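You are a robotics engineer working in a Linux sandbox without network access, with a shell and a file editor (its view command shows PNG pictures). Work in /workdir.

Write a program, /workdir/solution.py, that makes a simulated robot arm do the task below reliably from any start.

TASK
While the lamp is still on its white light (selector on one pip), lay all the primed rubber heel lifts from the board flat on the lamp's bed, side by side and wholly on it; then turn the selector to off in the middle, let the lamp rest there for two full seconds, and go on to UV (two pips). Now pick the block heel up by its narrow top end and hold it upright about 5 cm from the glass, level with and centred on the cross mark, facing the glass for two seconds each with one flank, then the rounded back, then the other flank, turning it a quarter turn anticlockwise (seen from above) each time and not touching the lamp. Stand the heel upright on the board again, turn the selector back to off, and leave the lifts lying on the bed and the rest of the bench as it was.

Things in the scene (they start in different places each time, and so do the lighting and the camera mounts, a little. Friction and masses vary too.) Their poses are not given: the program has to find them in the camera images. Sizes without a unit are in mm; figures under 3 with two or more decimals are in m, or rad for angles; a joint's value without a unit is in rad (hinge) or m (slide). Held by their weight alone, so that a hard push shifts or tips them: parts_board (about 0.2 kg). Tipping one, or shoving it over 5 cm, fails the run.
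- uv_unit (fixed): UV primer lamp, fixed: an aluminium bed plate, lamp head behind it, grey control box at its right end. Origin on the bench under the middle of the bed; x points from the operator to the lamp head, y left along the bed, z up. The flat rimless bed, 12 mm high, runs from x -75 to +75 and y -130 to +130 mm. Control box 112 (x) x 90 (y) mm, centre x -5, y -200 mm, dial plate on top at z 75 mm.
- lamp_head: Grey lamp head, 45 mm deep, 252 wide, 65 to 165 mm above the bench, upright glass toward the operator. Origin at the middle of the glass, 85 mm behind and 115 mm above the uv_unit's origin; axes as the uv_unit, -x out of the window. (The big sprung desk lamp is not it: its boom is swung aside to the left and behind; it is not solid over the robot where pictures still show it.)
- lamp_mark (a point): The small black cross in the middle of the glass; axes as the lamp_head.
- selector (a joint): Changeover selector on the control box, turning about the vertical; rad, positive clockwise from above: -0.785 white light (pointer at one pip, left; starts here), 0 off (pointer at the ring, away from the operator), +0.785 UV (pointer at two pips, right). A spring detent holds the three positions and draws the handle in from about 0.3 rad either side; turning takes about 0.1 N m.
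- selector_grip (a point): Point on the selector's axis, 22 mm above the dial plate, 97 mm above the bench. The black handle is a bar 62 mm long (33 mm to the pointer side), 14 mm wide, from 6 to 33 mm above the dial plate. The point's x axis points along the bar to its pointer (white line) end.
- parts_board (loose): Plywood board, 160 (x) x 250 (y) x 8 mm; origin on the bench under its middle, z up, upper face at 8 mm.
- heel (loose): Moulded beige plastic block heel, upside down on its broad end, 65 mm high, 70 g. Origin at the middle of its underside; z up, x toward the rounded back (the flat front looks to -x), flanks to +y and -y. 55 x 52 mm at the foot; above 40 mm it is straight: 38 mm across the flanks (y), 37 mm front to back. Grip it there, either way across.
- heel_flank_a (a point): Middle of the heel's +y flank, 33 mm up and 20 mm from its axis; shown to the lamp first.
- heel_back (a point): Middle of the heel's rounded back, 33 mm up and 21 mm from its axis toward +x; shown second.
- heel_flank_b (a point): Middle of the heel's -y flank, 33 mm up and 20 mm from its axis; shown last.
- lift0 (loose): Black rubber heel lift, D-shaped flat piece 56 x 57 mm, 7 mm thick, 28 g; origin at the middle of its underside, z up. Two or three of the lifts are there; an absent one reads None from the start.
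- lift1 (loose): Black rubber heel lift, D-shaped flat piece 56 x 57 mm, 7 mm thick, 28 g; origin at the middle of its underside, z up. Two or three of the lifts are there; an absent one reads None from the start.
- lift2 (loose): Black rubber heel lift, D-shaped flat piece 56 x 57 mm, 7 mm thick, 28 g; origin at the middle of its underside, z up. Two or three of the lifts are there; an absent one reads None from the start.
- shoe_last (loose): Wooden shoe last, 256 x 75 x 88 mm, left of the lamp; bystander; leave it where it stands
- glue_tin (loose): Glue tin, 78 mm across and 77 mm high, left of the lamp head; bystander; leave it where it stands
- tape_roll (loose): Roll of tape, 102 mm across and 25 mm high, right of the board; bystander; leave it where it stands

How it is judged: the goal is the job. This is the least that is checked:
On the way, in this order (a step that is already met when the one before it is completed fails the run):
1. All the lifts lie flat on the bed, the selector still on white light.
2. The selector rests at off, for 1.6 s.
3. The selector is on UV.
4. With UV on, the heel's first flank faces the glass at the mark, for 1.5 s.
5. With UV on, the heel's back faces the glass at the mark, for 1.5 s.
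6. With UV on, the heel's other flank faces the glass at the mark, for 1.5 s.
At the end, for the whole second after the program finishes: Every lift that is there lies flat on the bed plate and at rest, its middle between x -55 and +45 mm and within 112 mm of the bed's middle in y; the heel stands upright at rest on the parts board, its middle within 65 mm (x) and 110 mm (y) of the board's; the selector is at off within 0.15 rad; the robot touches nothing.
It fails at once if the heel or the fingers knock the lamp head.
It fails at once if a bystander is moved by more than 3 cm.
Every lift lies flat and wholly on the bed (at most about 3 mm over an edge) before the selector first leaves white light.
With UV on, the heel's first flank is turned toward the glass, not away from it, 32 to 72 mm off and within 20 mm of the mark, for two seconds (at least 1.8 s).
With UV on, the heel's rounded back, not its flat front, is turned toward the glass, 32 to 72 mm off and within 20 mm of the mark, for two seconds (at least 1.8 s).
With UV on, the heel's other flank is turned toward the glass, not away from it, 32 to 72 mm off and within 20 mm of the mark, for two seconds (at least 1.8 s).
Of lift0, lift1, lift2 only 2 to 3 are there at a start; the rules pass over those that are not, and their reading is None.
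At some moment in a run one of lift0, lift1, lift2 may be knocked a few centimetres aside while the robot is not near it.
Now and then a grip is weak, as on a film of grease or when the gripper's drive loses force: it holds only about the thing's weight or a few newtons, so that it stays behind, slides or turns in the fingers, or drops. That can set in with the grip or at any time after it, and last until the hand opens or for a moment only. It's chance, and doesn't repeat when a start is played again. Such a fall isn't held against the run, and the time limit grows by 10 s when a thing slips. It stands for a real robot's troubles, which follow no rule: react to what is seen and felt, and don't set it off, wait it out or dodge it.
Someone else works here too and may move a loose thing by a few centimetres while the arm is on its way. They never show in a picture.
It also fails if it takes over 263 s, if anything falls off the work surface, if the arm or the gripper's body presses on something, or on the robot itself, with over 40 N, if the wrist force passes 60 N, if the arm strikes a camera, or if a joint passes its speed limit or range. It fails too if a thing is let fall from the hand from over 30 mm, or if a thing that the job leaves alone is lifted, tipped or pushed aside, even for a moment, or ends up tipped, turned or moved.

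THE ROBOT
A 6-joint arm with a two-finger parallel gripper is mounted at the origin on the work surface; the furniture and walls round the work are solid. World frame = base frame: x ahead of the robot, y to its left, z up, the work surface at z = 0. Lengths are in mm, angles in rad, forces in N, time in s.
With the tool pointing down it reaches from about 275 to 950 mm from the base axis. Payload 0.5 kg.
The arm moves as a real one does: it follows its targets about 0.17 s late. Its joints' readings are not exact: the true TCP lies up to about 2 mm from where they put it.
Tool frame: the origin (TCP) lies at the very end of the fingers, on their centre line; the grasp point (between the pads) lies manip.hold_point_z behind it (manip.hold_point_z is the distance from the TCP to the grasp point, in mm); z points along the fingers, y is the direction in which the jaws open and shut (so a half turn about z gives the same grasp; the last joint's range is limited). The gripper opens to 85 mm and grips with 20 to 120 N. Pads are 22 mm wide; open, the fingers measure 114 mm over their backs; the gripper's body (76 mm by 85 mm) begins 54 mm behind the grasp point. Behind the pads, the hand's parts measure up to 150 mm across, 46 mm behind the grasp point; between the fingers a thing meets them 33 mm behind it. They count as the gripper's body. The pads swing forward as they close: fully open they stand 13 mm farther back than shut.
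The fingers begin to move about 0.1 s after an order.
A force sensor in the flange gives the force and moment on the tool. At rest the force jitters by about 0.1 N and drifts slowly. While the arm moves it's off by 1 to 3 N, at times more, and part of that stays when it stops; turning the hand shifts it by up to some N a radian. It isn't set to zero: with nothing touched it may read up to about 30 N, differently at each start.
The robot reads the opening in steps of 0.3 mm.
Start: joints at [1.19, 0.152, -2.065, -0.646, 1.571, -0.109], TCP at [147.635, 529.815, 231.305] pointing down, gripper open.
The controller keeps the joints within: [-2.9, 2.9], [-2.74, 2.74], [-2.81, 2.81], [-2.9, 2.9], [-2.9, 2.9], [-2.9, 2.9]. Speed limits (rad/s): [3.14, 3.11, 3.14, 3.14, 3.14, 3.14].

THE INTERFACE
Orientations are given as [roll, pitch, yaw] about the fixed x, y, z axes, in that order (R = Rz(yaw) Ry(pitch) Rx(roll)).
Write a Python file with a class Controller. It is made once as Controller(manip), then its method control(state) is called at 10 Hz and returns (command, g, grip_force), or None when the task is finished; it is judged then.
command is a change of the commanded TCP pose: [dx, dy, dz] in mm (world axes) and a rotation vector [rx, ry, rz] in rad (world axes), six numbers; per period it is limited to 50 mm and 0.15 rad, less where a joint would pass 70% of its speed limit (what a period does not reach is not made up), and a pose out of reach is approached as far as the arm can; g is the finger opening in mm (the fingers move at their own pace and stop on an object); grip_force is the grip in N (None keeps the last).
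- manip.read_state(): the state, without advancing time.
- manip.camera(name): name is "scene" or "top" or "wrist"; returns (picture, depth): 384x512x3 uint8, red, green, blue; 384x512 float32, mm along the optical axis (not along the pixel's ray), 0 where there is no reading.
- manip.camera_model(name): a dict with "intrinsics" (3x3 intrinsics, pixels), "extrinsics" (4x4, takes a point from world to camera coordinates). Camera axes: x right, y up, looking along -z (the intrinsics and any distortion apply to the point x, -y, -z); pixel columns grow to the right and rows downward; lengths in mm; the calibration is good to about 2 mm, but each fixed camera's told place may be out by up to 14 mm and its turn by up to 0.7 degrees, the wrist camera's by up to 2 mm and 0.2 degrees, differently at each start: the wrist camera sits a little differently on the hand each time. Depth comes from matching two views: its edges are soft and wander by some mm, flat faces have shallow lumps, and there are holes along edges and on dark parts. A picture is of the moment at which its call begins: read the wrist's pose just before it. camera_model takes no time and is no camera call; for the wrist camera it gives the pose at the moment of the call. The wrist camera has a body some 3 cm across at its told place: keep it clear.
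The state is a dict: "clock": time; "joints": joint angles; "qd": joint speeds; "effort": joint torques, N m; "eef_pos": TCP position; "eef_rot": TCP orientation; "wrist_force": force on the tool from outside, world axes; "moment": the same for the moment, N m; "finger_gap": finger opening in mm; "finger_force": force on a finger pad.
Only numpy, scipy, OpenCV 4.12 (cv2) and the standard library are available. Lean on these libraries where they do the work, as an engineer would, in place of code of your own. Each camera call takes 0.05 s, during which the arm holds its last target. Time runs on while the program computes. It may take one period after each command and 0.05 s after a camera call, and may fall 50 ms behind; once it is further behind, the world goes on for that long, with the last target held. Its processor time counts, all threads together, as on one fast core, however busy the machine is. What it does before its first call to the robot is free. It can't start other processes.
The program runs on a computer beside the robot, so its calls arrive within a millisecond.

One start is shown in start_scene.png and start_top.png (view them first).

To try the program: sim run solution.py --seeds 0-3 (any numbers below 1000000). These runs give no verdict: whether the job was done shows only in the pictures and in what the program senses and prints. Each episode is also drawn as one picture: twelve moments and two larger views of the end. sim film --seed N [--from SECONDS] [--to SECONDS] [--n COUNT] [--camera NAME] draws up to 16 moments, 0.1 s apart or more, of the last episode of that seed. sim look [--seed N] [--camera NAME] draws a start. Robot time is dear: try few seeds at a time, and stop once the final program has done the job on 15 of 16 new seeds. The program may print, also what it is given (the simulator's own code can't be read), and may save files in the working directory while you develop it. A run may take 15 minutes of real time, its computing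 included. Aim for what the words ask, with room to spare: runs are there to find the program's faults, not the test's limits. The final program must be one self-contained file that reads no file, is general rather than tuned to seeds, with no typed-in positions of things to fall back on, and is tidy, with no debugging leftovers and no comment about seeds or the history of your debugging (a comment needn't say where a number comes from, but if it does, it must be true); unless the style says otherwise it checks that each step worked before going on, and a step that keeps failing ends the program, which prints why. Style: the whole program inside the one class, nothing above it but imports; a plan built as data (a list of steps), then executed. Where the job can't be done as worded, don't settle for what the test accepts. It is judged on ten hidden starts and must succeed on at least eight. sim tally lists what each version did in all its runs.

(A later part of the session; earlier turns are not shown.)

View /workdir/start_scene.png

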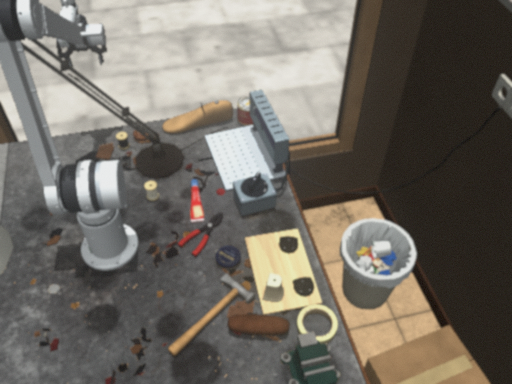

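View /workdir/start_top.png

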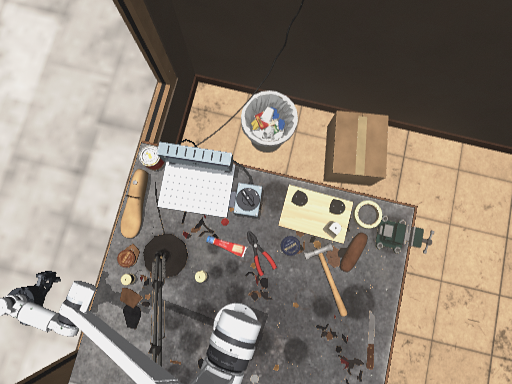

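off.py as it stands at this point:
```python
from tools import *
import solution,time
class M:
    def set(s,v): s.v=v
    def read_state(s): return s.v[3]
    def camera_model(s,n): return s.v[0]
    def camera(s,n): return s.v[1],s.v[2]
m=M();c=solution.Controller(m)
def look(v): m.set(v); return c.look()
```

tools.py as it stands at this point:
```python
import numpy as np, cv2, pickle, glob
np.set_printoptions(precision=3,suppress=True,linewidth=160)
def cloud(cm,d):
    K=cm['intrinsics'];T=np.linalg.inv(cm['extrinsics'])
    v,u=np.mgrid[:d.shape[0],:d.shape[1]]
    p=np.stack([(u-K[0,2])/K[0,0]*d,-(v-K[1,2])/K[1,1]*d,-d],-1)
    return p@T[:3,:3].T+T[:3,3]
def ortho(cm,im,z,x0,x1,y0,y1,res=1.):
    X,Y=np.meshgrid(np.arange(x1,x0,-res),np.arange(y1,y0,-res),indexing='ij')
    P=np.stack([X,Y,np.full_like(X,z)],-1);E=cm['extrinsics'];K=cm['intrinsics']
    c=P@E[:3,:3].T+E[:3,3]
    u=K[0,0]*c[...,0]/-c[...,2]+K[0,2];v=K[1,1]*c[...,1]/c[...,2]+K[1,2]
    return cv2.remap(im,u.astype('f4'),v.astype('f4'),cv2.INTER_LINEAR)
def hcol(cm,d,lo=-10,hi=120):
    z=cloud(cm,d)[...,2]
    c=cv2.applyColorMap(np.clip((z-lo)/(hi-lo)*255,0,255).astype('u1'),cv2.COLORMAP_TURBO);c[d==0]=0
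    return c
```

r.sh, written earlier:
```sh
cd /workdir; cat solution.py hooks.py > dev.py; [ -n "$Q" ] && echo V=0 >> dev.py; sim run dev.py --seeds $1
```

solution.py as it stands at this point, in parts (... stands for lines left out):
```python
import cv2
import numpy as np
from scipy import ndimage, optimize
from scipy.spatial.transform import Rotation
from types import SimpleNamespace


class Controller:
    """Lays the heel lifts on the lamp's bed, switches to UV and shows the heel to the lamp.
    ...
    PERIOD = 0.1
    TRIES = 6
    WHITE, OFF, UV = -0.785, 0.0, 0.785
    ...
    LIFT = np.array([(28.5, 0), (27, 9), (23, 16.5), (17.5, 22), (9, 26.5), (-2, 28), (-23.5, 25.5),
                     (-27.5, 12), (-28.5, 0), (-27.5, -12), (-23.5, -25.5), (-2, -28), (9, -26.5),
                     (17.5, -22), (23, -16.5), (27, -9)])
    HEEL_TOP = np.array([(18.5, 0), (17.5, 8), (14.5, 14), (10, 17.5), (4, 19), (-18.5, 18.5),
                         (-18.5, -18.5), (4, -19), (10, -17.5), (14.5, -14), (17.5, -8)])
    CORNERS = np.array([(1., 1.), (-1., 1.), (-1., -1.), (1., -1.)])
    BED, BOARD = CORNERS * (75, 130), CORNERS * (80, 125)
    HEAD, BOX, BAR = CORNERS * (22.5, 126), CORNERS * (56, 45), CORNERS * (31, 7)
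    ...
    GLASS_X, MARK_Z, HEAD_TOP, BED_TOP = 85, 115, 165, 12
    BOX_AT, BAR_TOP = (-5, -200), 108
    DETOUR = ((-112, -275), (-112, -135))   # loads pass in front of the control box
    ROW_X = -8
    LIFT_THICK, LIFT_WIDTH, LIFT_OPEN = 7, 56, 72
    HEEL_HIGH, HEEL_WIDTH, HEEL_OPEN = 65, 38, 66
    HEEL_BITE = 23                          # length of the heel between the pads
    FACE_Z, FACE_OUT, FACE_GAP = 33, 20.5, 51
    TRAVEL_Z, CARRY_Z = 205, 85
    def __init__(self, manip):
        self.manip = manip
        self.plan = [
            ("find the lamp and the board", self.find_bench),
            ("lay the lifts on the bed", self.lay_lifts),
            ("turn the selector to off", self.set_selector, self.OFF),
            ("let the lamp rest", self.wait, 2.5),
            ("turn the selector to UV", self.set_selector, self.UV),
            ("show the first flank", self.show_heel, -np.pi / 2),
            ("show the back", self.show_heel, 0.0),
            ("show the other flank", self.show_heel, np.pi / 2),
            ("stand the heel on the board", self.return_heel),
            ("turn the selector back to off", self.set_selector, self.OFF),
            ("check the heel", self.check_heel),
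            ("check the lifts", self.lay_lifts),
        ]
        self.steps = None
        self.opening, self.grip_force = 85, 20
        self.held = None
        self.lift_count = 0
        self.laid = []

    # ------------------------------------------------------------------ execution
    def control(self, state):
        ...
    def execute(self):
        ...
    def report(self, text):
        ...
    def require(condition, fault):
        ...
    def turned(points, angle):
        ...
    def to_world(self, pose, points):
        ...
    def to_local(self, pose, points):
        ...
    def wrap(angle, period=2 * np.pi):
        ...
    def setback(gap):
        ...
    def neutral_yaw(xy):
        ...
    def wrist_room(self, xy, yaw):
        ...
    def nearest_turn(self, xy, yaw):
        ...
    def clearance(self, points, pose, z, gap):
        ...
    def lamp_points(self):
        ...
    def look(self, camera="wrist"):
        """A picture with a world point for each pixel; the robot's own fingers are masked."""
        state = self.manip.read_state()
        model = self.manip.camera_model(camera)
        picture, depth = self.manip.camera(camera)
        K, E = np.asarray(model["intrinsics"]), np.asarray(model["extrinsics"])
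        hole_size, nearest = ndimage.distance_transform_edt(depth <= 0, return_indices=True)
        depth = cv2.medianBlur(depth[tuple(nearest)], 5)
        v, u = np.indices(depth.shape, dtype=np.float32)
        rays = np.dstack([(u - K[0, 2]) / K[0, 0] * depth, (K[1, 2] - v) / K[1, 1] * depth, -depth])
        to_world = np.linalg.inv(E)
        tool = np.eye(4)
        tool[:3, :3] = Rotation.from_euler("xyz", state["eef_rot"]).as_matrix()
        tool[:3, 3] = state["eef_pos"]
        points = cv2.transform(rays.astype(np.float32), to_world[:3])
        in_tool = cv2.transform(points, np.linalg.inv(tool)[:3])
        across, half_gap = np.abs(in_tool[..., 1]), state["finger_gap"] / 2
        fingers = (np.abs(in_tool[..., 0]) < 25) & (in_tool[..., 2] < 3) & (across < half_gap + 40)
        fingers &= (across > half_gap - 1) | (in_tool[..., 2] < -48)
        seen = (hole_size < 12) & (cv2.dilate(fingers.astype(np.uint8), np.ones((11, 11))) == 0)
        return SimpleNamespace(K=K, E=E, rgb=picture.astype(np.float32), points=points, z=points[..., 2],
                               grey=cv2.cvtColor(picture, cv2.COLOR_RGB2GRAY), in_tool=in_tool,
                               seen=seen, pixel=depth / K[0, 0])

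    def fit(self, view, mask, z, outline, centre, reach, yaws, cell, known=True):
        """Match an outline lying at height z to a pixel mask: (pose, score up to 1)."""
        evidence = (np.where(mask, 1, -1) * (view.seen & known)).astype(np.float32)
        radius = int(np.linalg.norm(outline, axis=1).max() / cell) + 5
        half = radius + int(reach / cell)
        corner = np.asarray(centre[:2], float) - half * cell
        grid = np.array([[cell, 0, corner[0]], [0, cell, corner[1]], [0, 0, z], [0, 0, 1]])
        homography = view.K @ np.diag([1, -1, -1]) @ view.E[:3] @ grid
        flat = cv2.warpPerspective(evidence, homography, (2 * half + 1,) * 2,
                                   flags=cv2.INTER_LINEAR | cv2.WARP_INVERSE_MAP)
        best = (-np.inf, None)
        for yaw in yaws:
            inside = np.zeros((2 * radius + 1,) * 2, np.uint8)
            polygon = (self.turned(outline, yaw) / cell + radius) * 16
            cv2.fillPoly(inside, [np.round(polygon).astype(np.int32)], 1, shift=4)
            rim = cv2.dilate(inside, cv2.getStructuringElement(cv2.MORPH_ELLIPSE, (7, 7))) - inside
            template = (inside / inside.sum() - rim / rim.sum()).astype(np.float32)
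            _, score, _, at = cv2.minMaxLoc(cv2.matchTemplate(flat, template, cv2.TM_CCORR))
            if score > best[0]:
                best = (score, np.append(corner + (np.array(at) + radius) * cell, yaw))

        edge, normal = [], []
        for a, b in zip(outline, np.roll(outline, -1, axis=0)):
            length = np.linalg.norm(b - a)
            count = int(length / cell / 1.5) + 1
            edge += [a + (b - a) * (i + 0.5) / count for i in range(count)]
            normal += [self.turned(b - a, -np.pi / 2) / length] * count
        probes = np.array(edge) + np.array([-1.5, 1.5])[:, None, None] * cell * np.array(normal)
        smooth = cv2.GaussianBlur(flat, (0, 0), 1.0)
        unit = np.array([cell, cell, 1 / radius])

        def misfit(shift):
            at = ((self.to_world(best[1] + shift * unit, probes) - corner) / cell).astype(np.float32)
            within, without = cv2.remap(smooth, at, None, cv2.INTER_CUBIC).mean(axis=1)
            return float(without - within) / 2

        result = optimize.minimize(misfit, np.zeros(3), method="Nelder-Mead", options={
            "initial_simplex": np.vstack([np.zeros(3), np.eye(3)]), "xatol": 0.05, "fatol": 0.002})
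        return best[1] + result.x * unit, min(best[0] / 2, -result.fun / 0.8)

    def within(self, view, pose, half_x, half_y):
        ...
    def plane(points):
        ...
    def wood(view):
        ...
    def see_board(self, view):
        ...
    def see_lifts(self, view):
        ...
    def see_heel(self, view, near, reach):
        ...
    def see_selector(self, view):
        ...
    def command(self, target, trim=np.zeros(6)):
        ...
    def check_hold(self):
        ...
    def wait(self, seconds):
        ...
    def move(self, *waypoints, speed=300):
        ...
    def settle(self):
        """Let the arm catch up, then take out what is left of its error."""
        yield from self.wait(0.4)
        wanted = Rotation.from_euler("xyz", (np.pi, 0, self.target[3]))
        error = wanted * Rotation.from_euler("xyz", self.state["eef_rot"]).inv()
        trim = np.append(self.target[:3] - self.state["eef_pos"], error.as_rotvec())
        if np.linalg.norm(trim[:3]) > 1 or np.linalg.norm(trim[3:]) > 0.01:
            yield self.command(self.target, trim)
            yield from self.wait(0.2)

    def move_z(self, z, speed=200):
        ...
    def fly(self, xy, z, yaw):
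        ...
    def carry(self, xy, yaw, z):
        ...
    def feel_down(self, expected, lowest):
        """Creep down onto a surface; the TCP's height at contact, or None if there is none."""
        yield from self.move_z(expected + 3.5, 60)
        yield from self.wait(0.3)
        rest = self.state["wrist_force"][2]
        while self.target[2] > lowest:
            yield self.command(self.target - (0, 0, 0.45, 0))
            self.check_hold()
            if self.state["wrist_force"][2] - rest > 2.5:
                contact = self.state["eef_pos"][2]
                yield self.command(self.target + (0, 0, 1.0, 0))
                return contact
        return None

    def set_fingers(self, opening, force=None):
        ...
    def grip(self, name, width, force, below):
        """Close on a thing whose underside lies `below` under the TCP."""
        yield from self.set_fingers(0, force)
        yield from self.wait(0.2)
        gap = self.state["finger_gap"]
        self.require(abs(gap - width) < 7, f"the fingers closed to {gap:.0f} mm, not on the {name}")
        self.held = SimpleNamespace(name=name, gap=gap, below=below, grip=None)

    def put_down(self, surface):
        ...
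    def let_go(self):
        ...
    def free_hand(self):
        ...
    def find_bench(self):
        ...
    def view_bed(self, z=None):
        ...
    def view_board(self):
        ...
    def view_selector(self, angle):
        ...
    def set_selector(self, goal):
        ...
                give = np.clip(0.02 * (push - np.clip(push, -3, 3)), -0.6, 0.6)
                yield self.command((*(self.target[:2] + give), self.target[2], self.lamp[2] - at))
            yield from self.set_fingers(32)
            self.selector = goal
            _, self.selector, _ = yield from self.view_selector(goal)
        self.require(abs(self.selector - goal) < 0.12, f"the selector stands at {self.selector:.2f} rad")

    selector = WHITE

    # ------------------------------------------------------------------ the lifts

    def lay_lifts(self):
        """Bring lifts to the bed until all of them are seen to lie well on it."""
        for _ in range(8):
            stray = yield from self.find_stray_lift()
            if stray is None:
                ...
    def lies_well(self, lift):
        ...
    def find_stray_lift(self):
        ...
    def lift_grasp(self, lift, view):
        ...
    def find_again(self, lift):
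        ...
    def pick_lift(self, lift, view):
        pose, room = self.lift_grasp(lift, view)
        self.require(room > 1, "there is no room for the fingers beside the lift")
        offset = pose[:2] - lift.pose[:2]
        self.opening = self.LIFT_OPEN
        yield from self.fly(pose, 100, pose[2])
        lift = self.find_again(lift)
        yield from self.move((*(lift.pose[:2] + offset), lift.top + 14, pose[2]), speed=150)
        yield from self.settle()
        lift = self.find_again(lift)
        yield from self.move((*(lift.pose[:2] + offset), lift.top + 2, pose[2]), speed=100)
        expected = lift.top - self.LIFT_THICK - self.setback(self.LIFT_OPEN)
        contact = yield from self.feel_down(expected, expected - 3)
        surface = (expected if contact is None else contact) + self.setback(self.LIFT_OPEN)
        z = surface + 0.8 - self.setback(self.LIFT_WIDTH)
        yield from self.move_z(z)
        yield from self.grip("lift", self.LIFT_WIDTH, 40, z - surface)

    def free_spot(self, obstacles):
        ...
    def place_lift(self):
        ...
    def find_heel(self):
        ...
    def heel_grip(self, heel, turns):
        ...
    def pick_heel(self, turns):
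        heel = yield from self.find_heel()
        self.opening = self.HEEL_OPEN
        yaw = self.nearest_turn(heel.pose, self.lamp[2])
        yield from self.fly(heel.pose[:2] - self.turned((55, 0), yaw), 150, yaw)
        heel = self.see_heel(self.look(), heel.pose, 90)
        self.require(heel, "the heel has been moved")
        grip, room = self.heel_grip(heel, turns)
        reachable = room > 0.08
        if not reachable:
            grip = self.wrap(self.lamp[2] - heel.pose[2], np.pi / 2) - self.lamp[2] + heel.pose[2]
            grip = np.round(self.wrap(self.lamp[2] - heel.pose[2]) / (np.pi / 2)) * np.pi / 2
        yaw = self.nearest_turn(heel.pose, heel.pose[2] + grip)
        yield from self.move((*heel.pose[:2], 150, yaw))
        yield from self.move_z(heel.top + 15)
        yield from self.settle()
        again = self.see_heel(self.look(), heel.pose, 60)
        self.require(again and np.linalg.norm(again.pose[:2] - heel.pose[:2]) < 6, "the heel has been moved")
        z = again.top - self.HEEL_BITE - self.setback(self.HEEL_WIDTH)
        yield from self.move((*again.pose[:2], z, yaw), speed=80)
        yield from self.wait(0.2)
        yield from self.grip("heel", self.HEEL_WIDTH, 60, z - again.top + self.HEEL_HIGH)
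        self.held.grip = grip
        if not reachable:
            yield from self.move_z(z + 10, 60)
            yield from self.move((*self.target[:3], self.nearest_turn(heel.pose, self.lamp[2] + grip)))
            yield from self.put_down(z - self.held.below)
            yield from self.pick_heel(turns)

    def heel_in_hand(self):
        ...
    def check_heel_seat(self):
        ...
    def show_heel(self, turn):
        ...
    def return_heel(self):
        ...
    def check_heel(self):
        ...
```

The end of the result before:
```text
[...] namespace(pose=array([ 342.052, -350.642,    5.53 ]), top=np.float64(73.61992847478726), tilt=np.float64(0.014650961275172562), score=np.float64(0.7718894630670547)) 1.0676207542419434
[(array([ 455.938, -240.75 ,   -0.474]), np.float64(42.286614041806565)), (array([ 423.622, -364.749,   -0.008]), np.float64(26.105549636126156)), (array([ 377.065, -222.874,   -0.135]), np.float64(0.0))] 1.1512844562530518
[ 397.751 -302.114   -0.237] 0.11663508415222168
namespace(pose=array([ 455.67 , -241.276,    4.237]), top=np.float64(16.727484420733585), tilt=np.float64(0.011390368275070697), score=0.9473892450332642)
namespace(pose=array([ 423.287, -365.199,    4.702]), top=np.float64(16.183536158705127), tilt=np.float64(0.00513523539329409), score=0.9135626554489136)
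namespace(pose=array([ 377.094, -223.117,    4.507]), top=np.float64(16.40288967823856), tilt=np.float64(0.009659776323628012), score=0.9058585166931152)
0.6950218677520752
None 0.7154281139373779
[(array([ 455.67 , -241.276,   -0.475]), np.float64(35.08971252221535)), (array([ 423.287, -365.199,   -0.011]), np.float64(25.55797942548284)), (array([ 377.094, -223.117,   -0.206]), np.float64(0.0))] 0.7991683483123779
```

```bash
cd /workdir; python3 - <<'E'
from off import *
import cProfile,pstats
ims=[]
for f in sorted(glob.glob('d/p1*')):
    o=pickle.load(open(f,'rb'))
    for n in('board','board2'):
        v=look(o[n]);im=cv2.applyColorMap(np.clip(v.z/170*255,0,255).astype('u1'),cv2.COLORMAP_TURBO);im[~v.seen]=0;ims.append(im)
cv2.imwrite('m.png',np.vstack([np.hstack(ims[:2]),np.hstack(ims[2:])]))
cProfile.run('c.see_lifts(v)','/tmp/p');pstats.Stats('/tmp/p').sort_stats('tottime').print_stats(10)
E
```

View /workdir/m.png

```text
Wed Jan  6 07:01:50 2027    /tmp/p

         17663 function calls (17655 primitive calls) in 0.590 seconds

   Ordered by: internal time
   List reduced from 180 to 10 due to restriction <10>

   ncalls  tottime  percall  cumtime  percall filename:lineno(function)
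      160    0.444    0.003    0.444    0.003 {matchTemplate}
        1    0.027    0.027    0.590    0.590 /workdir/solution.py:244(see_lifts)
     1021    0.026    0.000    0.026    0.000 {method 'reduce' of 'numpy.ufunc' objects}
        5    0.015    0.003    0.518    0.104 /workdir/solution.py:182(fit)
      160    0.007    0.000    0.007    0.000 {dilate}
      557    0.006    0.000    0.008    0.000 /workdir/solution.py:100(turned)
        2    0.006    0.003    0.006    0.003 {morphologyEx}
      317    0.004    0.000    0.016    0.000 /workdir/solution.py:213(misfit)
```

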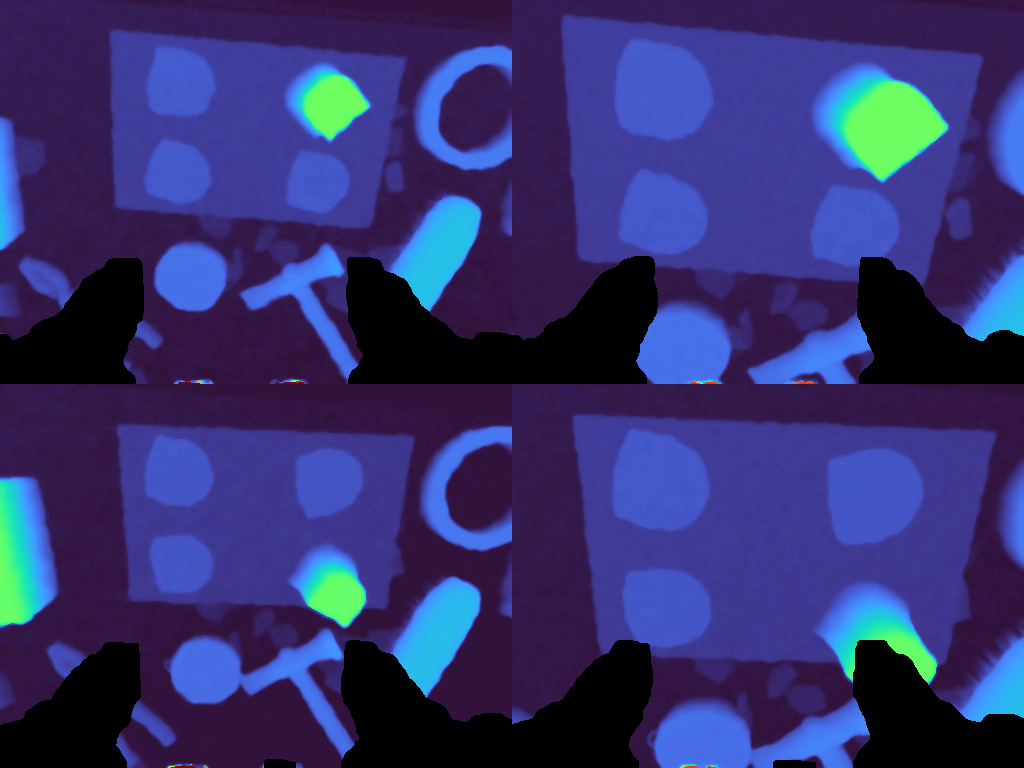

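```bash
cd /workdir; python3 - <<'E'
s=open('solution.py').read()
a=s.index("        best = (-np.inf, None)");b=s.index("        edge, normal = [], []")
s=s[:a]+'''        templates = []
        for yaw in yaws:
            inside = np.zeros((2 * radius + 1,) * 2, np.uint8)
            polygon = (self.turned(outline, yaw) / cell + radius) * 16
            cv2.fillPoly(inside, [np.round(polygon).astype(np.int32)], 1, shift=4)
            rim = cv2.dilate(inside, cv2.getStructuringElement(cv2.MORPH_ELLIPSE, (7, 7))) - inside
            templates.append(inside / inside.sum() - rim / rim.sum())
        scores = signal.fftconvolve(flat[None], np.float32(templates)[:, ::-1, ::-1], "valid", axes=(1, 2))
        turn, row, column = np.unravel_index(scores.argmax(), scores.shape)
        coarse = np.append(corner + (np.array([column, row]) + radius) * cell, yaws[turn])

'''+s[b:]
s=s.replace("best[1]","coarse").replace("best[0] / 2","scores.max() / 2").replace("ndimage, optimize","ndimage, optimize, signal")
s=s.replace("        seen = (hole_size","        fingers[-15:] = True\n        seen = (hole_size")
s=s.replace("            grip = self.wrap(self.lamp[2] - heel.pose[2], np.pi / 2) - self.lamp[2] + heel.pose[2]\n","")
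s=s.replace("\n    selector = WHITE\n","").replace("        self.laid = []\n","        self.laid = []\n        self.selector = self.WHITE\n")
s=s.replace("        self.manip = manip\n","        cv2.setNumThreads(1)\n        self.manip = manip\n")
open('solution.py','w').write(s)
E
bash r.sh 1
```

```text
seed 1: ran (140.52 s, 1.92 s of it while the program computed)
  peaks (forces smoothed over 0.04 s; joint_speed as a share of its limit): {'wrist_N': 31.37, 'joint_speed': 0.53}; upsets: ['lift1 knocked at 39.3 s']
  printed:
    tag 20079
       3.6 s  done: find the lamp and the board
       5.7 v2 lifts [  55.31 -369.84    4.24] z16.2 t0.01 s0.92 | [  46.14 -497.89    4.71] z15.6 t0.01 s0.92 | [ -25.23 -366.22    4.57] z15.9 t0.02 s0.93
       8.3 v3 lifts [  46.03 -497.14    4.71] z15.6 t0.00 s0.93 | [  55.1  -369.48    4.23] z16.4 t0.01 s0.94 | [ -24.75 -366.04    4.54] z16.0 t0.01 s0.92
       9.9 v4 lifts [  55.01 -370.04    4.21] z16.6 t0.00 s0.95
       12.6 v4 feel 1.1 1.2
       21.5 v5 feel 8.8 9.8
       25.8 v6 lifts [-8.85 74.14  6.1 ] z20.2 t0.00 s0.91
       28.2 v7 lifts [  46.1  -497.85    4.7 ] z15.7 t0.00 s0.93 | [ -25.1  -366.1     4.52] z16.0 t0.02 s0.94
       30.7 v8 lifts [  46.14 -498.85    4.71] z16.5 t0.00 s0.94 | [ -24.56 -368.32    4.56] z16.6 t0.01 s0.81
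       32.3 v9 lifts [  46.07 -499.3     4.7 ] z16.7 t0.01 s0.93
       35.0 v9 feel 1.2 1.2
       44.1 v10 feel 8.8 9.6
       48.4 v11 lifts [-8.9  74.18  6.09] z20.2 t0.00 s0.92 | [-8.96  2.38  6.1 ] z19.7 t0.02 s0.91
       50.7 v12 lifts [ -58.67 -332.1     4.61] z15.9 t0.01 s0.78
       53.2 v13 lifts [ -60.54 -332.45    4.5 ] z16.0 t0.01 s0.90
       54.8 v14 lifts [ -60.4  -332.86    4.5 ] z16.3 t0.01 s0.89
       57.5 v14 feel 0.8 0.6
       65.6 v15 feel 8.8 9.7
       69.9 v16 lifts [-8.84 74.09  6.1 ] z20.2 t0.01 s0.91 | [-9.04  2.32  6.09] z19.7 t0.02 s0.92 | [ -9.45 -68.21   6.02] z19.3 t0.01 s0.93
      69.9 s  done: lay the lifts on the bed
       72.6 v17 sel [  -1.13 -201.42] -0.78 109.7
       79.3 v18 sel [  -0.54 -201.88] -0.00 109.6
      79.3 s  done: turn the selector to off
      81.9 s  done: let the lamp rest
       83.1 v19 sel [  -0.51 -201.8 ] -0.00 109.6
       89.8 v20 sel [  -0.38 -202.41] 0.78 109.6
      89.8 s  done: turn the selector to UV
       92.4 v21 heel (array([ 342.3 , -350.39,    5.49]), '73.9 t0.02 s0.73')
       94.5 v22 heel (array([ 341.3 , -352.69,    5.53]), '74.4 t0.01 s0.78')
       96.8 v23 heel (array([ 342.58, -352.49,    5.54]), '74.5 t0.00 s0.92')
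       103.2 v24 inhand [-0.43  0.  ]
       104.9 v25 inhand [-0.43  0.  ]
       107.0 v26 inhand [-0.46  0.  ]
     107.0 s  done: show the first flank
       109.3 v27 inhand [-0.43  0.  ]
       111.4 v28 inhand [-0.42  0.  ]
     111.4 s  done: show the back
       113.7 v29 inhand [-0.44  0.  ]
       115.8 v30 inhand [-0.45  0.01]
     115.8 s  done: show the other flank
       120.2 v31 inhand [-0.42  0.01]
       122.6 v31 feel 48.5 49.7
     123.7 s  done: stand the heel on the board
       127.1 v32 sel [  -0.44 -202.28] 0.79 109.6
       133.9 v33 sel [  -0.65 -201.86] 0.00 109.6
     133.9 s  done: turn the selector back to off
       136.4 v34 heel (array([ 398.77, -300.02,    6.1 ]), '73.9 t0.01 s0.77')
     136.4 s  done: check the heel
       138.9 v35 lifts [-8.98 74.22  6.11] z20.3 t0.01 s0.92 | [-9.03  2.32  6.11] z19.7 t0.02 s0.92 | [ -9.5  -68.24   6.02] z19.3 t0.02 s0.93
     138.9 s  done: check the lifts
seed 1 drawn, picture: /workdir/pics/film_5_1.png
1 run
```

View /workdir/pics/film_5_1.png

```bash
cd /workdir; cat > mv.py <<'E'
import sys
from tools import *
o=pickle.load(open(f'd/run_{sys.argv[1]}.pkl','rb'))
ims=[]
for k in sys.argv[2:]:
    cm,im,d,st,n=o['views'][int(k.rstrip('d'))]
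    im=hcol(cm,d,-5,100) if k.endswith('d') else im[...,::-1].copy()
    cv2.putText(im,f"v{k} {st['clock']:.1f}",(5,20),0,.6,(0,255,0),2);ims.append(im)
while len(ims)%3: ims.append(ims[0]*0)
cv2.imwrite('m.png',np.vstack([np.hstack(ims[i:i+3]) for i in range(0,len(ims),3)]))
E
cat > lg.py <<'E'
import sys
from tools import *
np.set_printoptions(precision=2)
o=pickle.load(open(f'd/run_{sys.argv[1]}.pkl','rb'))
for st,t,g,h in o['log']:
    if float(sys.argv[2])<=st['clock']<=float(sys.argv[3]): print('%.2f'%st['clock'],st['eef_pos'],'%.2f'%st['eef_rot'][2],st['wrist_force'],'g%.0f %.1f ff%.1f'%(g,st['finger_gap'],st['finger_force']),h)
E
python3 mv.py 20079 4 10 12 20 23 25 27 29 35; python3 lg.py 20079 74.5 78.5;python3 lg.py 20079 11.5 15
```

View /workdir/m.png

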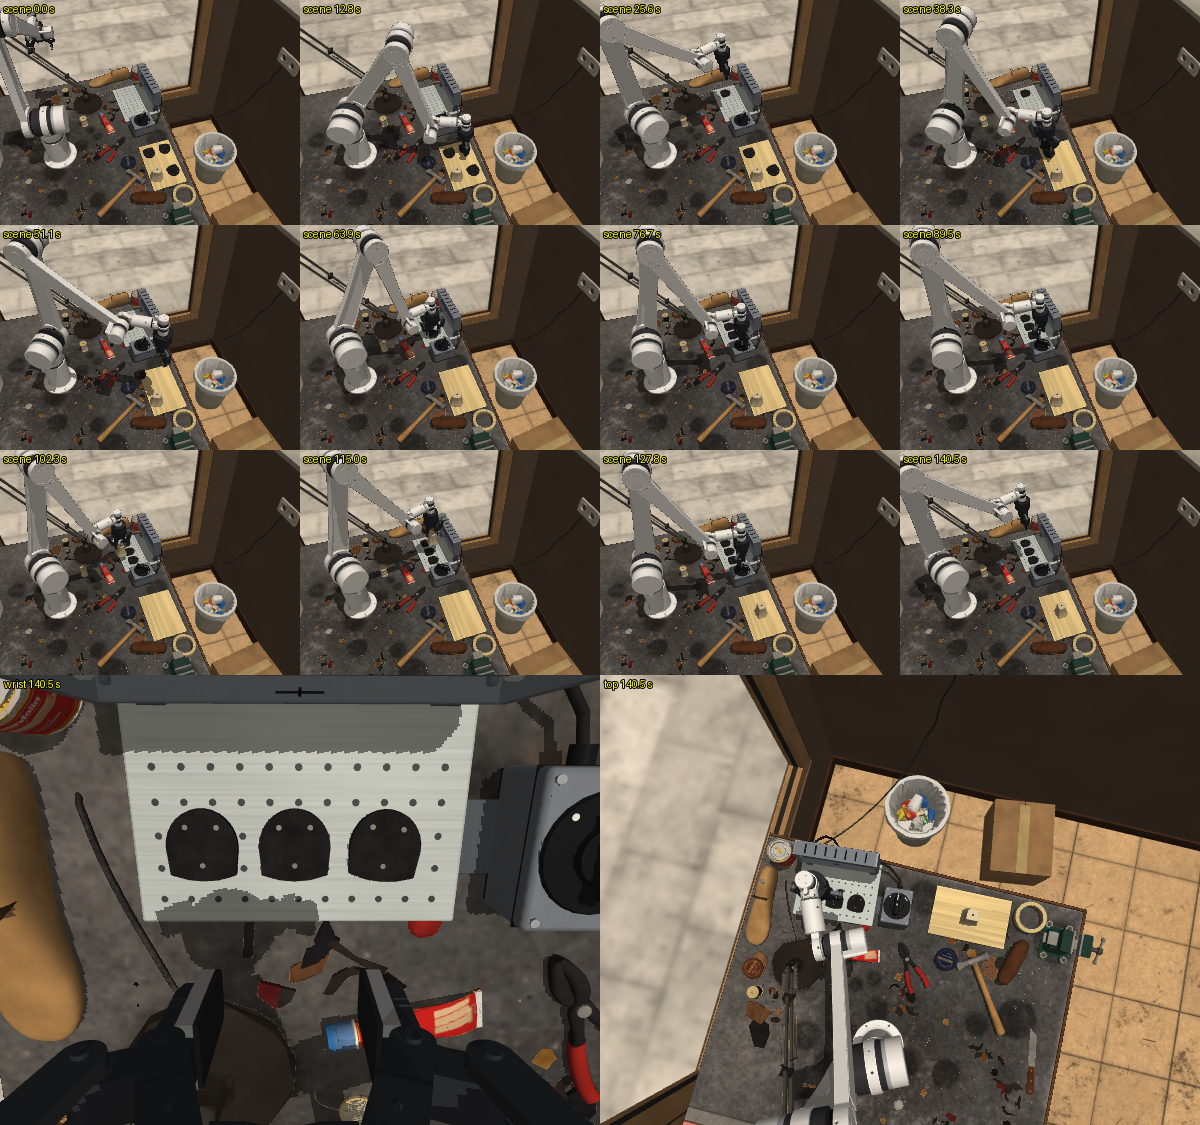

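```text
74.55 [430.48 -64.8   88.98] 0.60 [-3.36 -8.92 -2.82] g22 32.1 ff0.0 None
74.65 [430.48 -64.81  88.97] 0.60 [-2.96 -8.66 -3.13] g21 32.1 ff0.0 None
74.75 [430.47 -64.81  88.93] 0.60 [-3.25 -8.41 -3.03] g20 22.1 ff0.0 None
74.85 [430.37 -64.77  88.68] 0.60 [-2.97 -8.91 -2.91] g18 20.6 ff0.0 None
74.95 [430.36 -64.77  88.63] 0.60 [-3.19 -8.95 -3.01] g17 19.4 ff0.0 None
75.05 [430.35 -64.78  88.63] 0.60 [-3.42 -8.92 -2.67] g16 18.2 ff0.0 None
75.15 [430.36 -64.77  88.64] 0.60 [-3.25 -8.56 -2.89] g14 17.0 ff0.0 None
75.25 [430.43 -64.96  88.72] 0.60 [ -1.6  -10.    -4.05] g13 15.8 ff0.9 None
75.35 [430.6  -65.47  88.89] 0.60 [  1.9  -11.67  -6.16] g12 14.5 ff2.5 None
75.45 [430.73 -65.69  89.  ] 0.60 [  3.7  -12.22  -7.65] g0 13.6 ff17.1 None
75.55 [430.73 -65.71  89.02] 0.60 [  3.03 -11.72  -5.28] g0 13.3 ff27.2 None
75.65 [430.75 -65.7   89.03] 0.60 [  2.94 -11.94  -5.32] g0 13.3 ff27.2 None
75.75 [430.75 -65.7   89.03] 0.60 [  3.16 -11.83  -5.3 ] g0 13.3 ff27.2 None
75.85 [430.74 -65.69  89.03] 0.59 [  2.43 -11.77  -5.24] g0 13.3 ff27.2 None
75.95 [430.76 -65.71  89.03] 0.57 [  3.51 -12.39  -6.14] g0 13.3 ff27.2 None
76.05 [430.76 -65.72  89.01] 0.52 [  1.95 -12.18  -4.52] g0 13.3 ff27.4 None
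76.15 [430.79 -65.73  89.  ] 0.47 [  0.95 -12.32  -2.28] g0 13.3 ff27.6 None
76.25 [430.82 -65.75  89.02] 0.42 [  1.12 -12.85  -3.49] g0 13.3 ff27.6 None
76.35 [430.82 -65.78  89.03] 0.37 [  1.42 -13.41  -4.06] g0 13.3 ff27.5 None
76.45 [430.81 -65.78  89.02] 0.32 [  1.8  -14.02  -4.33] g0 13.3 ff27.4 None
76.55 [430.81 -65.83  89.  ] 0.27 [  1.64 -12.9   -4.64] g0 13.3 ff27.4 None
76.65 [430.83 -65.84  89.03] 0.22 [  1.61 -12.26  -5.08] g0 13.3 ff27.3 None
76.75 [430.81 -65.88  89.02] 0.16 [  2.   -12.04  -5.19] g0 13.3 ff27.3 None
76.85 [430.88 -65.91  89.01] 0.11 [ -0.6  -11.79  -1.23] g0 13.3 ff27.8 None
76.95 [430.88 -65.94  89.01] 0.06 [ -0.59 -10.74  -1.62] g0 13.3 ff27.8 None
77.05 [430.87 -65.96  89.  ] 0.01 [ -0.66 -10.59  -1.13] g0 13.3 ff27.8 None
77.15 [430.87 -66.    89.  ] -0.05 [ -0.72 -11.39  -1.75] g0 13.3 ff27.7 None
77.25 [430.87 -66.03  89.02] -0.10 [ -1.46 -10.82  -2.35] g0 13.3 ff27.7 None
77.35 [430.9  -66.04  89.03] -0.15 [ -1.58 -10.07  -2.32] g0 13.3 ff27.6 None
77.45 [430.86 -66.05  88.99] -0.17 [ -1.65 -10.57  -2.93] g0 13.3 ff27.6 None
77.55 [430.87 -66.07  89.01] -0.18 [ -1.78 -10.73  -2.57] g0 13.3 ff27.6 None
77.65 [430.88 -66.05  89.01] -0.18 [ -1.9  -10.8   -2.37] g32 13.3 ff27.6 None
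77.75 [430.87 -66.06  89.  ] -0.18 [ -1.56 -10.82  -2.75] g32 13.3 ff27.6 None
77.85 [430.65 -65.61  88.67] -0.18 [-6.93 -7.02 -2.11] g32 26.7 ff0.0 None
77.95 [430.48 -65.41  88.43] -0.18 [-7.76 -6.38 -3.11] g32 32.1 ff0.0 None
78.05 [430.32 -65.24  88.28] -0.18 [-8.09 -6.56 -3.31] g50 32.1 ff0.0 None
78.15 [430.12 -65.12  88.13] -0.18 [-7.55 -6.57 -3.16] g50 32.1 ff0.0 None
78.25 [428.57 -64.61  87.5 ] -0.18 [-7.33 -6.73 -3.61] g50 45.1 ff0.0 None
78.35 [426.8  -64.06  92.62] -0.18 [-7.42 -6.54 -4.18] g50 50.0 ff0.0 None
78.45 [426.54 -63.98 104.59] -0.18 [-7.49 -7.24 -2.88] g50 50.0 ff0.0 None
11.57 [ 455.86 -240.95    4.29] -0.47 [-8.56 -5.19 -3.15] g72 72.1 ff0.0 None
11.68 [ 455.87 -240.95    4.3 ] -0.47 [-8.48 -5.28 -3.08] g72 72.1 ff0.0 None
11.78 [ 455.89 -240.97    4.14] -0.47 [-8.58 -4.86 -3.23] g72 72.1 ff0.0 None
11.88 [ 455.76 -240.87    3.54] -0.47 [-8.82 -5.21 -3.11] g72 72.1 ff0.0 None
11.97 [ 455.62 -240.78    2.95] -0.47 [-8.91 -5.38 -3.17] g72 72.1 ff0.0 None
12.07 [ 455.79 -240.92    2.59] -0.47 [-8.7  -5.2  -3.36] g72 72.1 ff0.0 None
12.18 [ 455.94 -241.01    2.22] -0.47 [-9.06 -5.24 -3.16] g72 72.1 ff0.0 None
12.28 [ 455.88 -240.97    1.74] -0.47 [-8.75 -5.18 -3.21] g72 72.1 ff0.0 None
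12.38 [ 455.83 -240.93    1.28] -0.47 [-9.22 -5.12 -1.99] g72 72.1 ff0.7 None
12.47 [ 455.96 -240.95    1.18] -0.47 [-14.51  -2.57   6.77] g72 72.1 ff4.8 None
12.57 [ 456.03 -240.99    1.13] -0.47 [-17.42  -1.19  11.13] g72 72.1 ff6.9 None
12.68 [ 456.03 -241.      1.15] -0.47 [-17.08  -1.17  10.91] g72 72.1 ff6.8 None
12.78 [ 456.03 -241.      1.15] -0.47 [-17.32  -1.12  10.69] g72 72.1 ff6.8 None
12.88 [ 456.03 -240.98    1.13] -0.47 [-17.2   -1.08  11.  ] g72 72.1 ff6.9 None
12.97 [ 455.89 -240.93    1.26] -0.47 [-9.48 -5.61 -0.22] g72 72.1 ff1.4 None
13.07 [ 455.45 -240.64    1.57] -0.47 [-9.05 -4.61 -2.93] g0 72.1 ff0.0 None
13.18 [ 455.83 -240.88    3.31] -0.47 [-9.03 -4.77 -3.12] g0 72.1 ff0.0 None
13.28 [ 456.29 -241.18    4.87] -0.47 [-8.88 -4.79 -3.32] g0 59.1 ff0.0 None
13.38 [ 456.89 -241.2     6.01] -0.47 [-8.55 -4.47 -3.12] g0 53.9 ff42.0 None
13.47 [ 456.69 -241.21    5.9 ] -0.47 [-8.97 -4.88 -3.25] g0 53.9 ff42.1 None
13.57 [ 456.68 -241.24    5.91] -0.47 [-8.67 -4.51 -2.88] g0 53.9 ff42.2 None
13.68 [ 456.65 -241.25    5.89] -0.47 [-8.37 -4.46 -2.42] g0 53.9 ff42.4 lift
13.78 [ 456.63 -241.24    5.89] -0.47 [-7.71 -4.08 -2.39] g0 53.9 ff42.5 lift
13.88 [ 456.24 -241.34    6.33] -0.47 [-8.57 -4.98 -3.77] g0 53.9 ff42.0 lift
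13.97 [ 456.45 -241.47    9.09] -0.47 [-8.42 -4.95 -3.76] g0 53.9 ff42.0 lift
14.07 [ 456.14 -241.26   14.42] -0.47 [-8.66 -4.63 -3.96] g0 53.9 ff42.0 lift
14.18 [ 455.91 -241.11   22.62] -0.47 [-8.28 -4.72 -3.15] g0 53.9 ff42.0 lift
14.28 [ 456.05 -241.19   33.15] -0.47 [-9.24 -4.95 -3.45] g0 53.9 ff42.0 lift
14.38 [ 456.2  -241.29   44.51] -0.47 [-9.34 -4.89 -3.4 ] g0 53.9 ff42.0 lift
14.47 [ 456.13 -241.27   55.76] -0.47 [-9.34 -4.07 -4.11] g0 53.9 ff42.0 lift
14.57 [ 455.73 -240.96   66.09] -0.47 [-9.1 -4.2 -3.7] g0 53.9 ff42.0 lift
14.68 [ 455.07 -240.51   74.16] -0.47 [-8.38 -4.79 -3.83] g0 53.9 ff42.0 lift
14.78 [ 454.37 -240.03   79.35] -0.47 [-8.51 -4.94 -4.05] g0 53.9 ff42.0 lift
14.88 [ 453.88 -239.7    81.94] -0.47 [-8.69 -4.86 -3.71] g0 53.9 ff42.0 lift
14.97 [ 454.09 -239.84   83.62] -0.47 [-8.69 -5.16 -3.71] g0 53.9 ff42.0 lift
```

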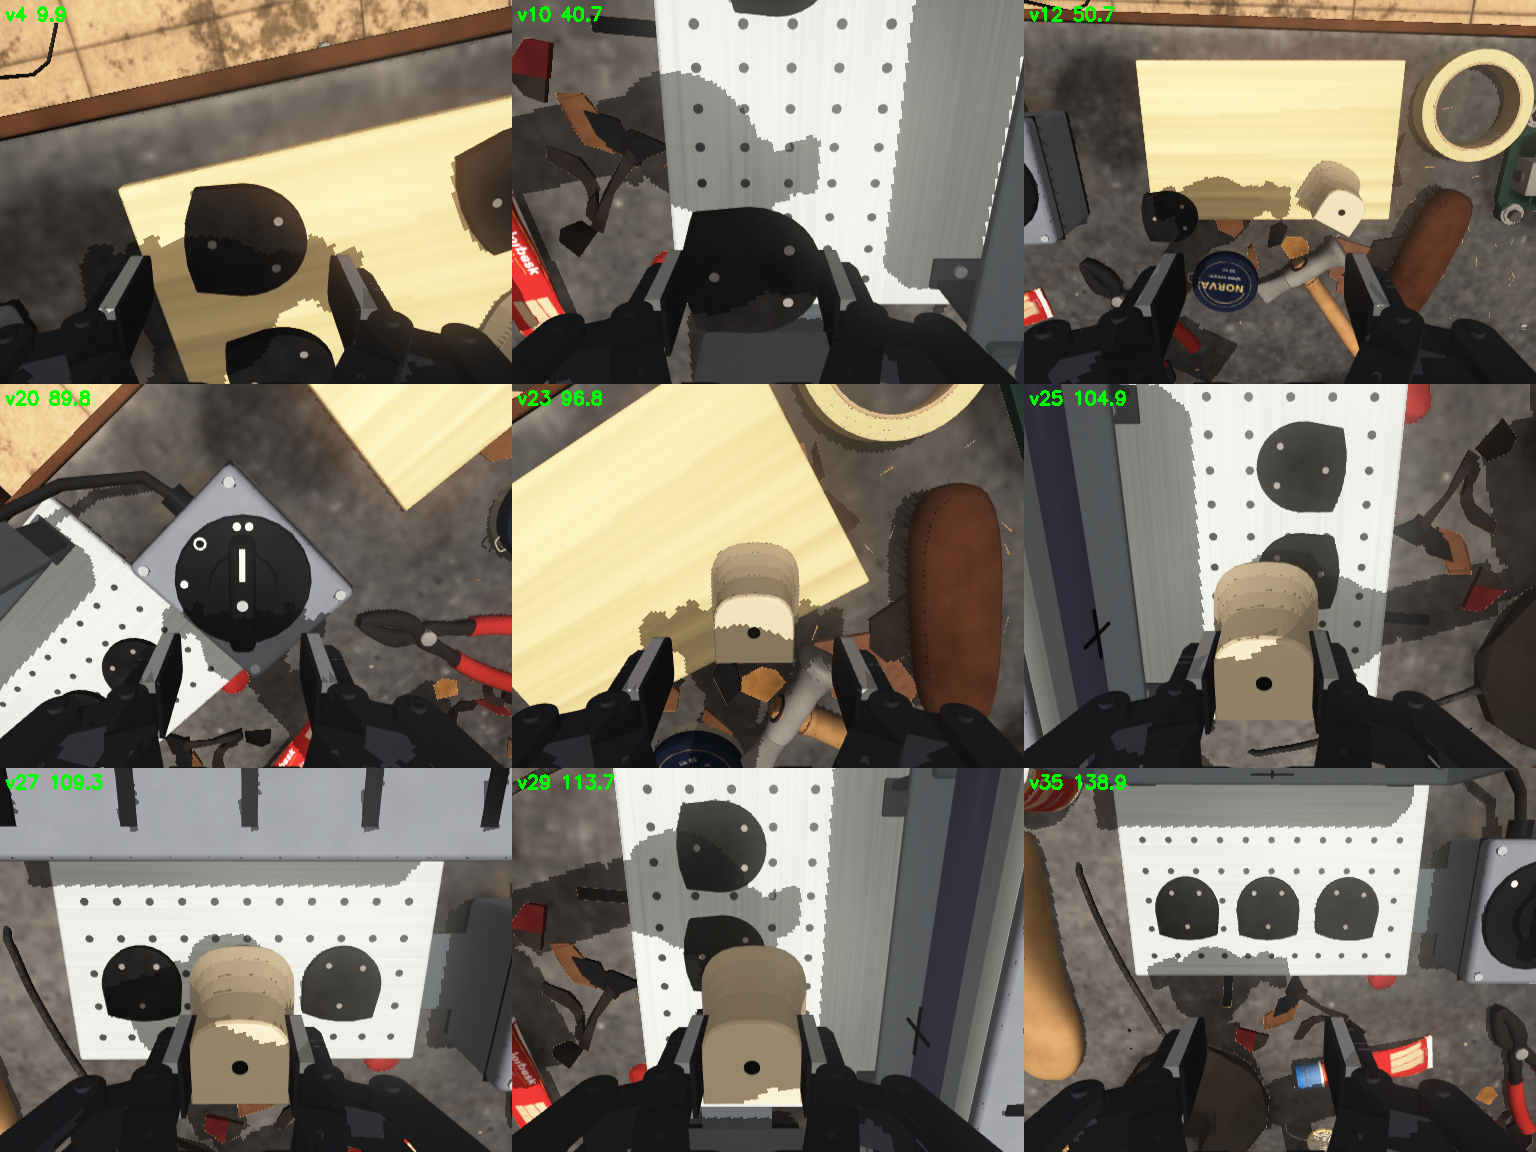

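```bash
cd /workdir; python3 - <<'E'
from off import *
o=pickle.load(open('d/run_20079.pkl','rb'));c.lamp=o['lamp'];print(c.lamp,o['bed_z'])
for k in (17,18,20):
    v=look(o['views'][k]);p,s=c.fit(v,v.z>66,73,c.BOX,c.to_world(c.lamp,c.BOX_AT),10,c.lamp[2]+np.array([-.05,0,.05]),1);print('box',c.to_local(c.lamp,p),p[2],s)
# cross by triangulation
A=[];b=[]
for k,uv in((25,(73,250)),(29,(406,262)),(35,(248,6))):
    cm=o['views'][k][0];K=cm['intrinsics'];T=np.linalg.inv(cm['extrinsics'])
    d=T[:3,:3]@[(uv[0]-K[0,2])/K[0,0],-(uv[1]-K[1,2])/K[1,1],-1];d/=np.linalg.norm(d);M=np.eye(3)-np.outer(d,d);A.append(M);b.append(M@T[:3,3])
p=np.linalg.lstsq(np.vstack(A),np.hstack(b),rcond=None)[0];print('cross',c.to_local(c.lamp,p),p[2])
v=look(o['views'][1]);L=c.to_local(c.lamp,v.points)
m_=(abs(v.z-13)<4)&(abs(L[...,1])<100)&(v.grey>80)&(L[...,0]>-85);print(np.percentile(L[m_][:,0],[.1,1,99,99.9]))
v=look(o['views'][27]);L=c.to_local(c.lamp,v.points)
m_=(abs(v.z-166)<3)&(abs(L[...,1])<60)&v.seen&(L[...,0]>55);print('head',np.percentile(L[m_][:,0],[.1,1,99,99.9]))
print(c.to_local(c.lamp,o['views'][27][3]['eef_pos']),o['views'][27][3]['eef_pos'])
E
sed -i 's/        yield from self.move_z(z)\n        yield from self.grip("lift"/X/' solution.py
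python3 - <<'E'
s=open('/workdir/solution.py').read()
s=s.replace("""        yield from self.move_z(z)
        yield from self.grip("lift\"""","""        yield from self.move_z(z)
        yield from self.grip("lift\"""")
s=s.replace("""        yield from self.set_fingers(0, force)
        yield from self.wait(0.2)
""","""        yield from self.wait(0.2)
        yield from self.set_fingers(0, force)
""").replace("""        yield from self.wait(0.2)
        yield from self.grip("heel\"""","""        yield from self.grip("heel\"""").replace("self.target + (0, 0, 1.0, 0)","self.target + (0, 0, 1.6, 0)")
open('/workdir/solution.py','w').write(s)
E
Q=1 bash r.sh 2-7
```

```text
[468.397 133.216  -0.182] 12.466508865356445
box [  -0.321 -202.051] -0.17123960176169575 0.5553433671593666
box [  -1.615 -199.554] -0.18913462478060197 0.4874487593770027
box [   1.074 -201.293] -0.18947419535803015 0.548398494720459
cross [86.639 -2.372] 119.98209336038121
[-75.497 -72.746  90.556  91.887]
head [ 86.981  87.545 108.449 108.638]
[14.009  0.252] [482.221 130.933 122.734]
seed 2: ran (142.19 s, 1.49 s of it while the program computed)
  peaks (forces smoothed over 0.04 s; joint_speed as a share of its limit): {'wrist_N': 29.68, 'joint_speed': 0.53}; upsets: ['lift2 knocked at 51.5 s']
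  printed:
    tag 42982
       3.5 s  done: find the lamp and the board
      70.7 s  done: lay the lifts on the bed
      80.1 s  done: turn the selector to off
      82.6 s  done: let the lamp rest
      90.6 s  done: turn the selector to UV
     107.7 s  done: show the first flank
     112.1 s  done: show the back
     116.5 s  done: show the other flank
     125.1 s  done: stand the heel on the board
     135.3 s  done: turn the selector back to off
     138.0 s  done: check the heel
     140.6 s  done: check the lifts
seed 3: ran (120.02 s, 0.97 s of it while the program computed)
  peaks (forces smoothed over 0.04 s; joint_speed as a share of its limit): {'wrist_N': 20.55, 'joint_speed': 0.54}; upsets: ['lift2 knocked at 32.2 s']
  printed:
    tag 42720
       3.7 s  done: find the lamp and the board
      50.2 s  done: lay the lifts on the bed
      59.5 s  done: turn the selector to off
      62.0 s  done: let the lamp rest
      69.5 s  done: turn the selector to UV
      86.1 s  done: show the first flank
      90.5 s  done: show the back
      94.9 s  done: show the other flank
     103.0 s  done: stand the heel on the board
     113.2 s  done: turn the selector back to off
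     115.9 s  done: check the heel
     118.4 s  done: check the lifts
seed 4: ran (141.49 s, 1.19 s of it while the program computed)
  peaks (forces smoothed over 0.04 s; joint_speed as a share of its limit): {'wrist_N': 28.82, 'joint_speed': 0.54}
  printed:
    tag 29428
       3.7 s  done: find the lamp and the board
      70.6 s  done: lay the lifts on the bed
      80.0 s  done: turn the selector to off
      82.5 s  done: let the lamp rest
      90.5 s  done: turn the selector to UV
     107.4 s  done: show the first flank
     111.8 s  done: show the back
     116.2 s  done: show the other flank
     124.9 s  done: stand the heel on the board
     135.0 s  done: turn the selector back to off
     137.6 s  done: check the heel
     140.0 s  done: check the lifts
seed 5: ran (119.08 s, 1.43 s of it while the program computed)
  peaks (forces smoothed over 0.04 s; joint_speed as a share of its limit): {'wrist_N': 25.19, 'joint_speed': 0.54}; upsets: ['lift2 knocked at 54.2 s']
  printed:
    tag 26577
       3.7 s  done: find the lamp and the board
      48.6 s  done: lay the lifts on the bed
      58.0 s  done: turn the selector to off
      60.5 s  done: let the lamp rest
      68.5 s  done: turn the selector to UV
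      84.8 s  done: show the first flank
      89.2 s  done: show the back
      93.6 s  done: show the other flank
     102.2 s  done: stand the heel on the board
     112.4 s  done: turn the selector back to off
     114.9 s  done: check the heel
     117.5 s  done: check the lifts
seed 6: ran (142.08 s, 1.28 s of it while the program computed)
  peaks (forces smoothed over 0.04 s; joint_speed as a share of its limit): {'wrist_N': 21.23, 'joint_speed': 0.54}; upsets: ['lift0 knocked at 19.1 s']
  printed:
    tag 55517
       3.7 s  done: find the lamp and the board
      71.6 s  done: lay the lifts on the bed
      80.6 s  done: turn the selector to off
      83.1 s  done: let the lamp rest
      91.1 s  done: turn the selector to UV
     108.0 s  done: show the first flank
     112.4 s  done: show the back
     116.8 s  done: show the other flank
     125.2 s  done: stand the heel on the board
     135.5 s  done: turn the selector back to off
     138.1 s  done: check the heel
     140.7 s  done: check the lifts
seed 7: ran (149.54 s, 1.19 s of it while the program computed)
  peaks (forces smoothed over 0.04 s; joint_speed as a share of its limit): {'wrist_N': 21.04, 'joint_speed': 0.53}; upsets: ['lift1 knocked at 29.2 s']
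  printed:
    tag 02859
       3.5 s  done: find the lamp and the board
      31.2 s  lay the lifts on the bed: the lift has been moved
      79.3 s  done: lay the lifts on the bed
      88.4 s  done: turn the selector to off
      91.0 s  done: let the lamp rest
      98.9 s  done: turn the selector to UV
     115.9 s  done: show the first flank
     120.3 s  done: show the back
     124.7 s  done: show the other flank
     132.8 s  done: stand the heel on the board
     143.0 s  done: turn the selector back to off
     145.6 s  done: check the heel
     148.1 s  done: check the lifts
seed 2 drawn, picture: /workdir/pics/film_11_2.png
seed 3 drawn, picture: /workdir/pics/film_11_3.png
seed 4 drawn, picture: /workdir/pics/film_11_4.png
seed 5 drawn, picture: /workdir/pics/film_11_5.png
seed 6 drawn, picture: /workdir/pics/film_11_6.png
seed 7 drawn, picture: /workdir/pics/film_11_7.png
6 run
```

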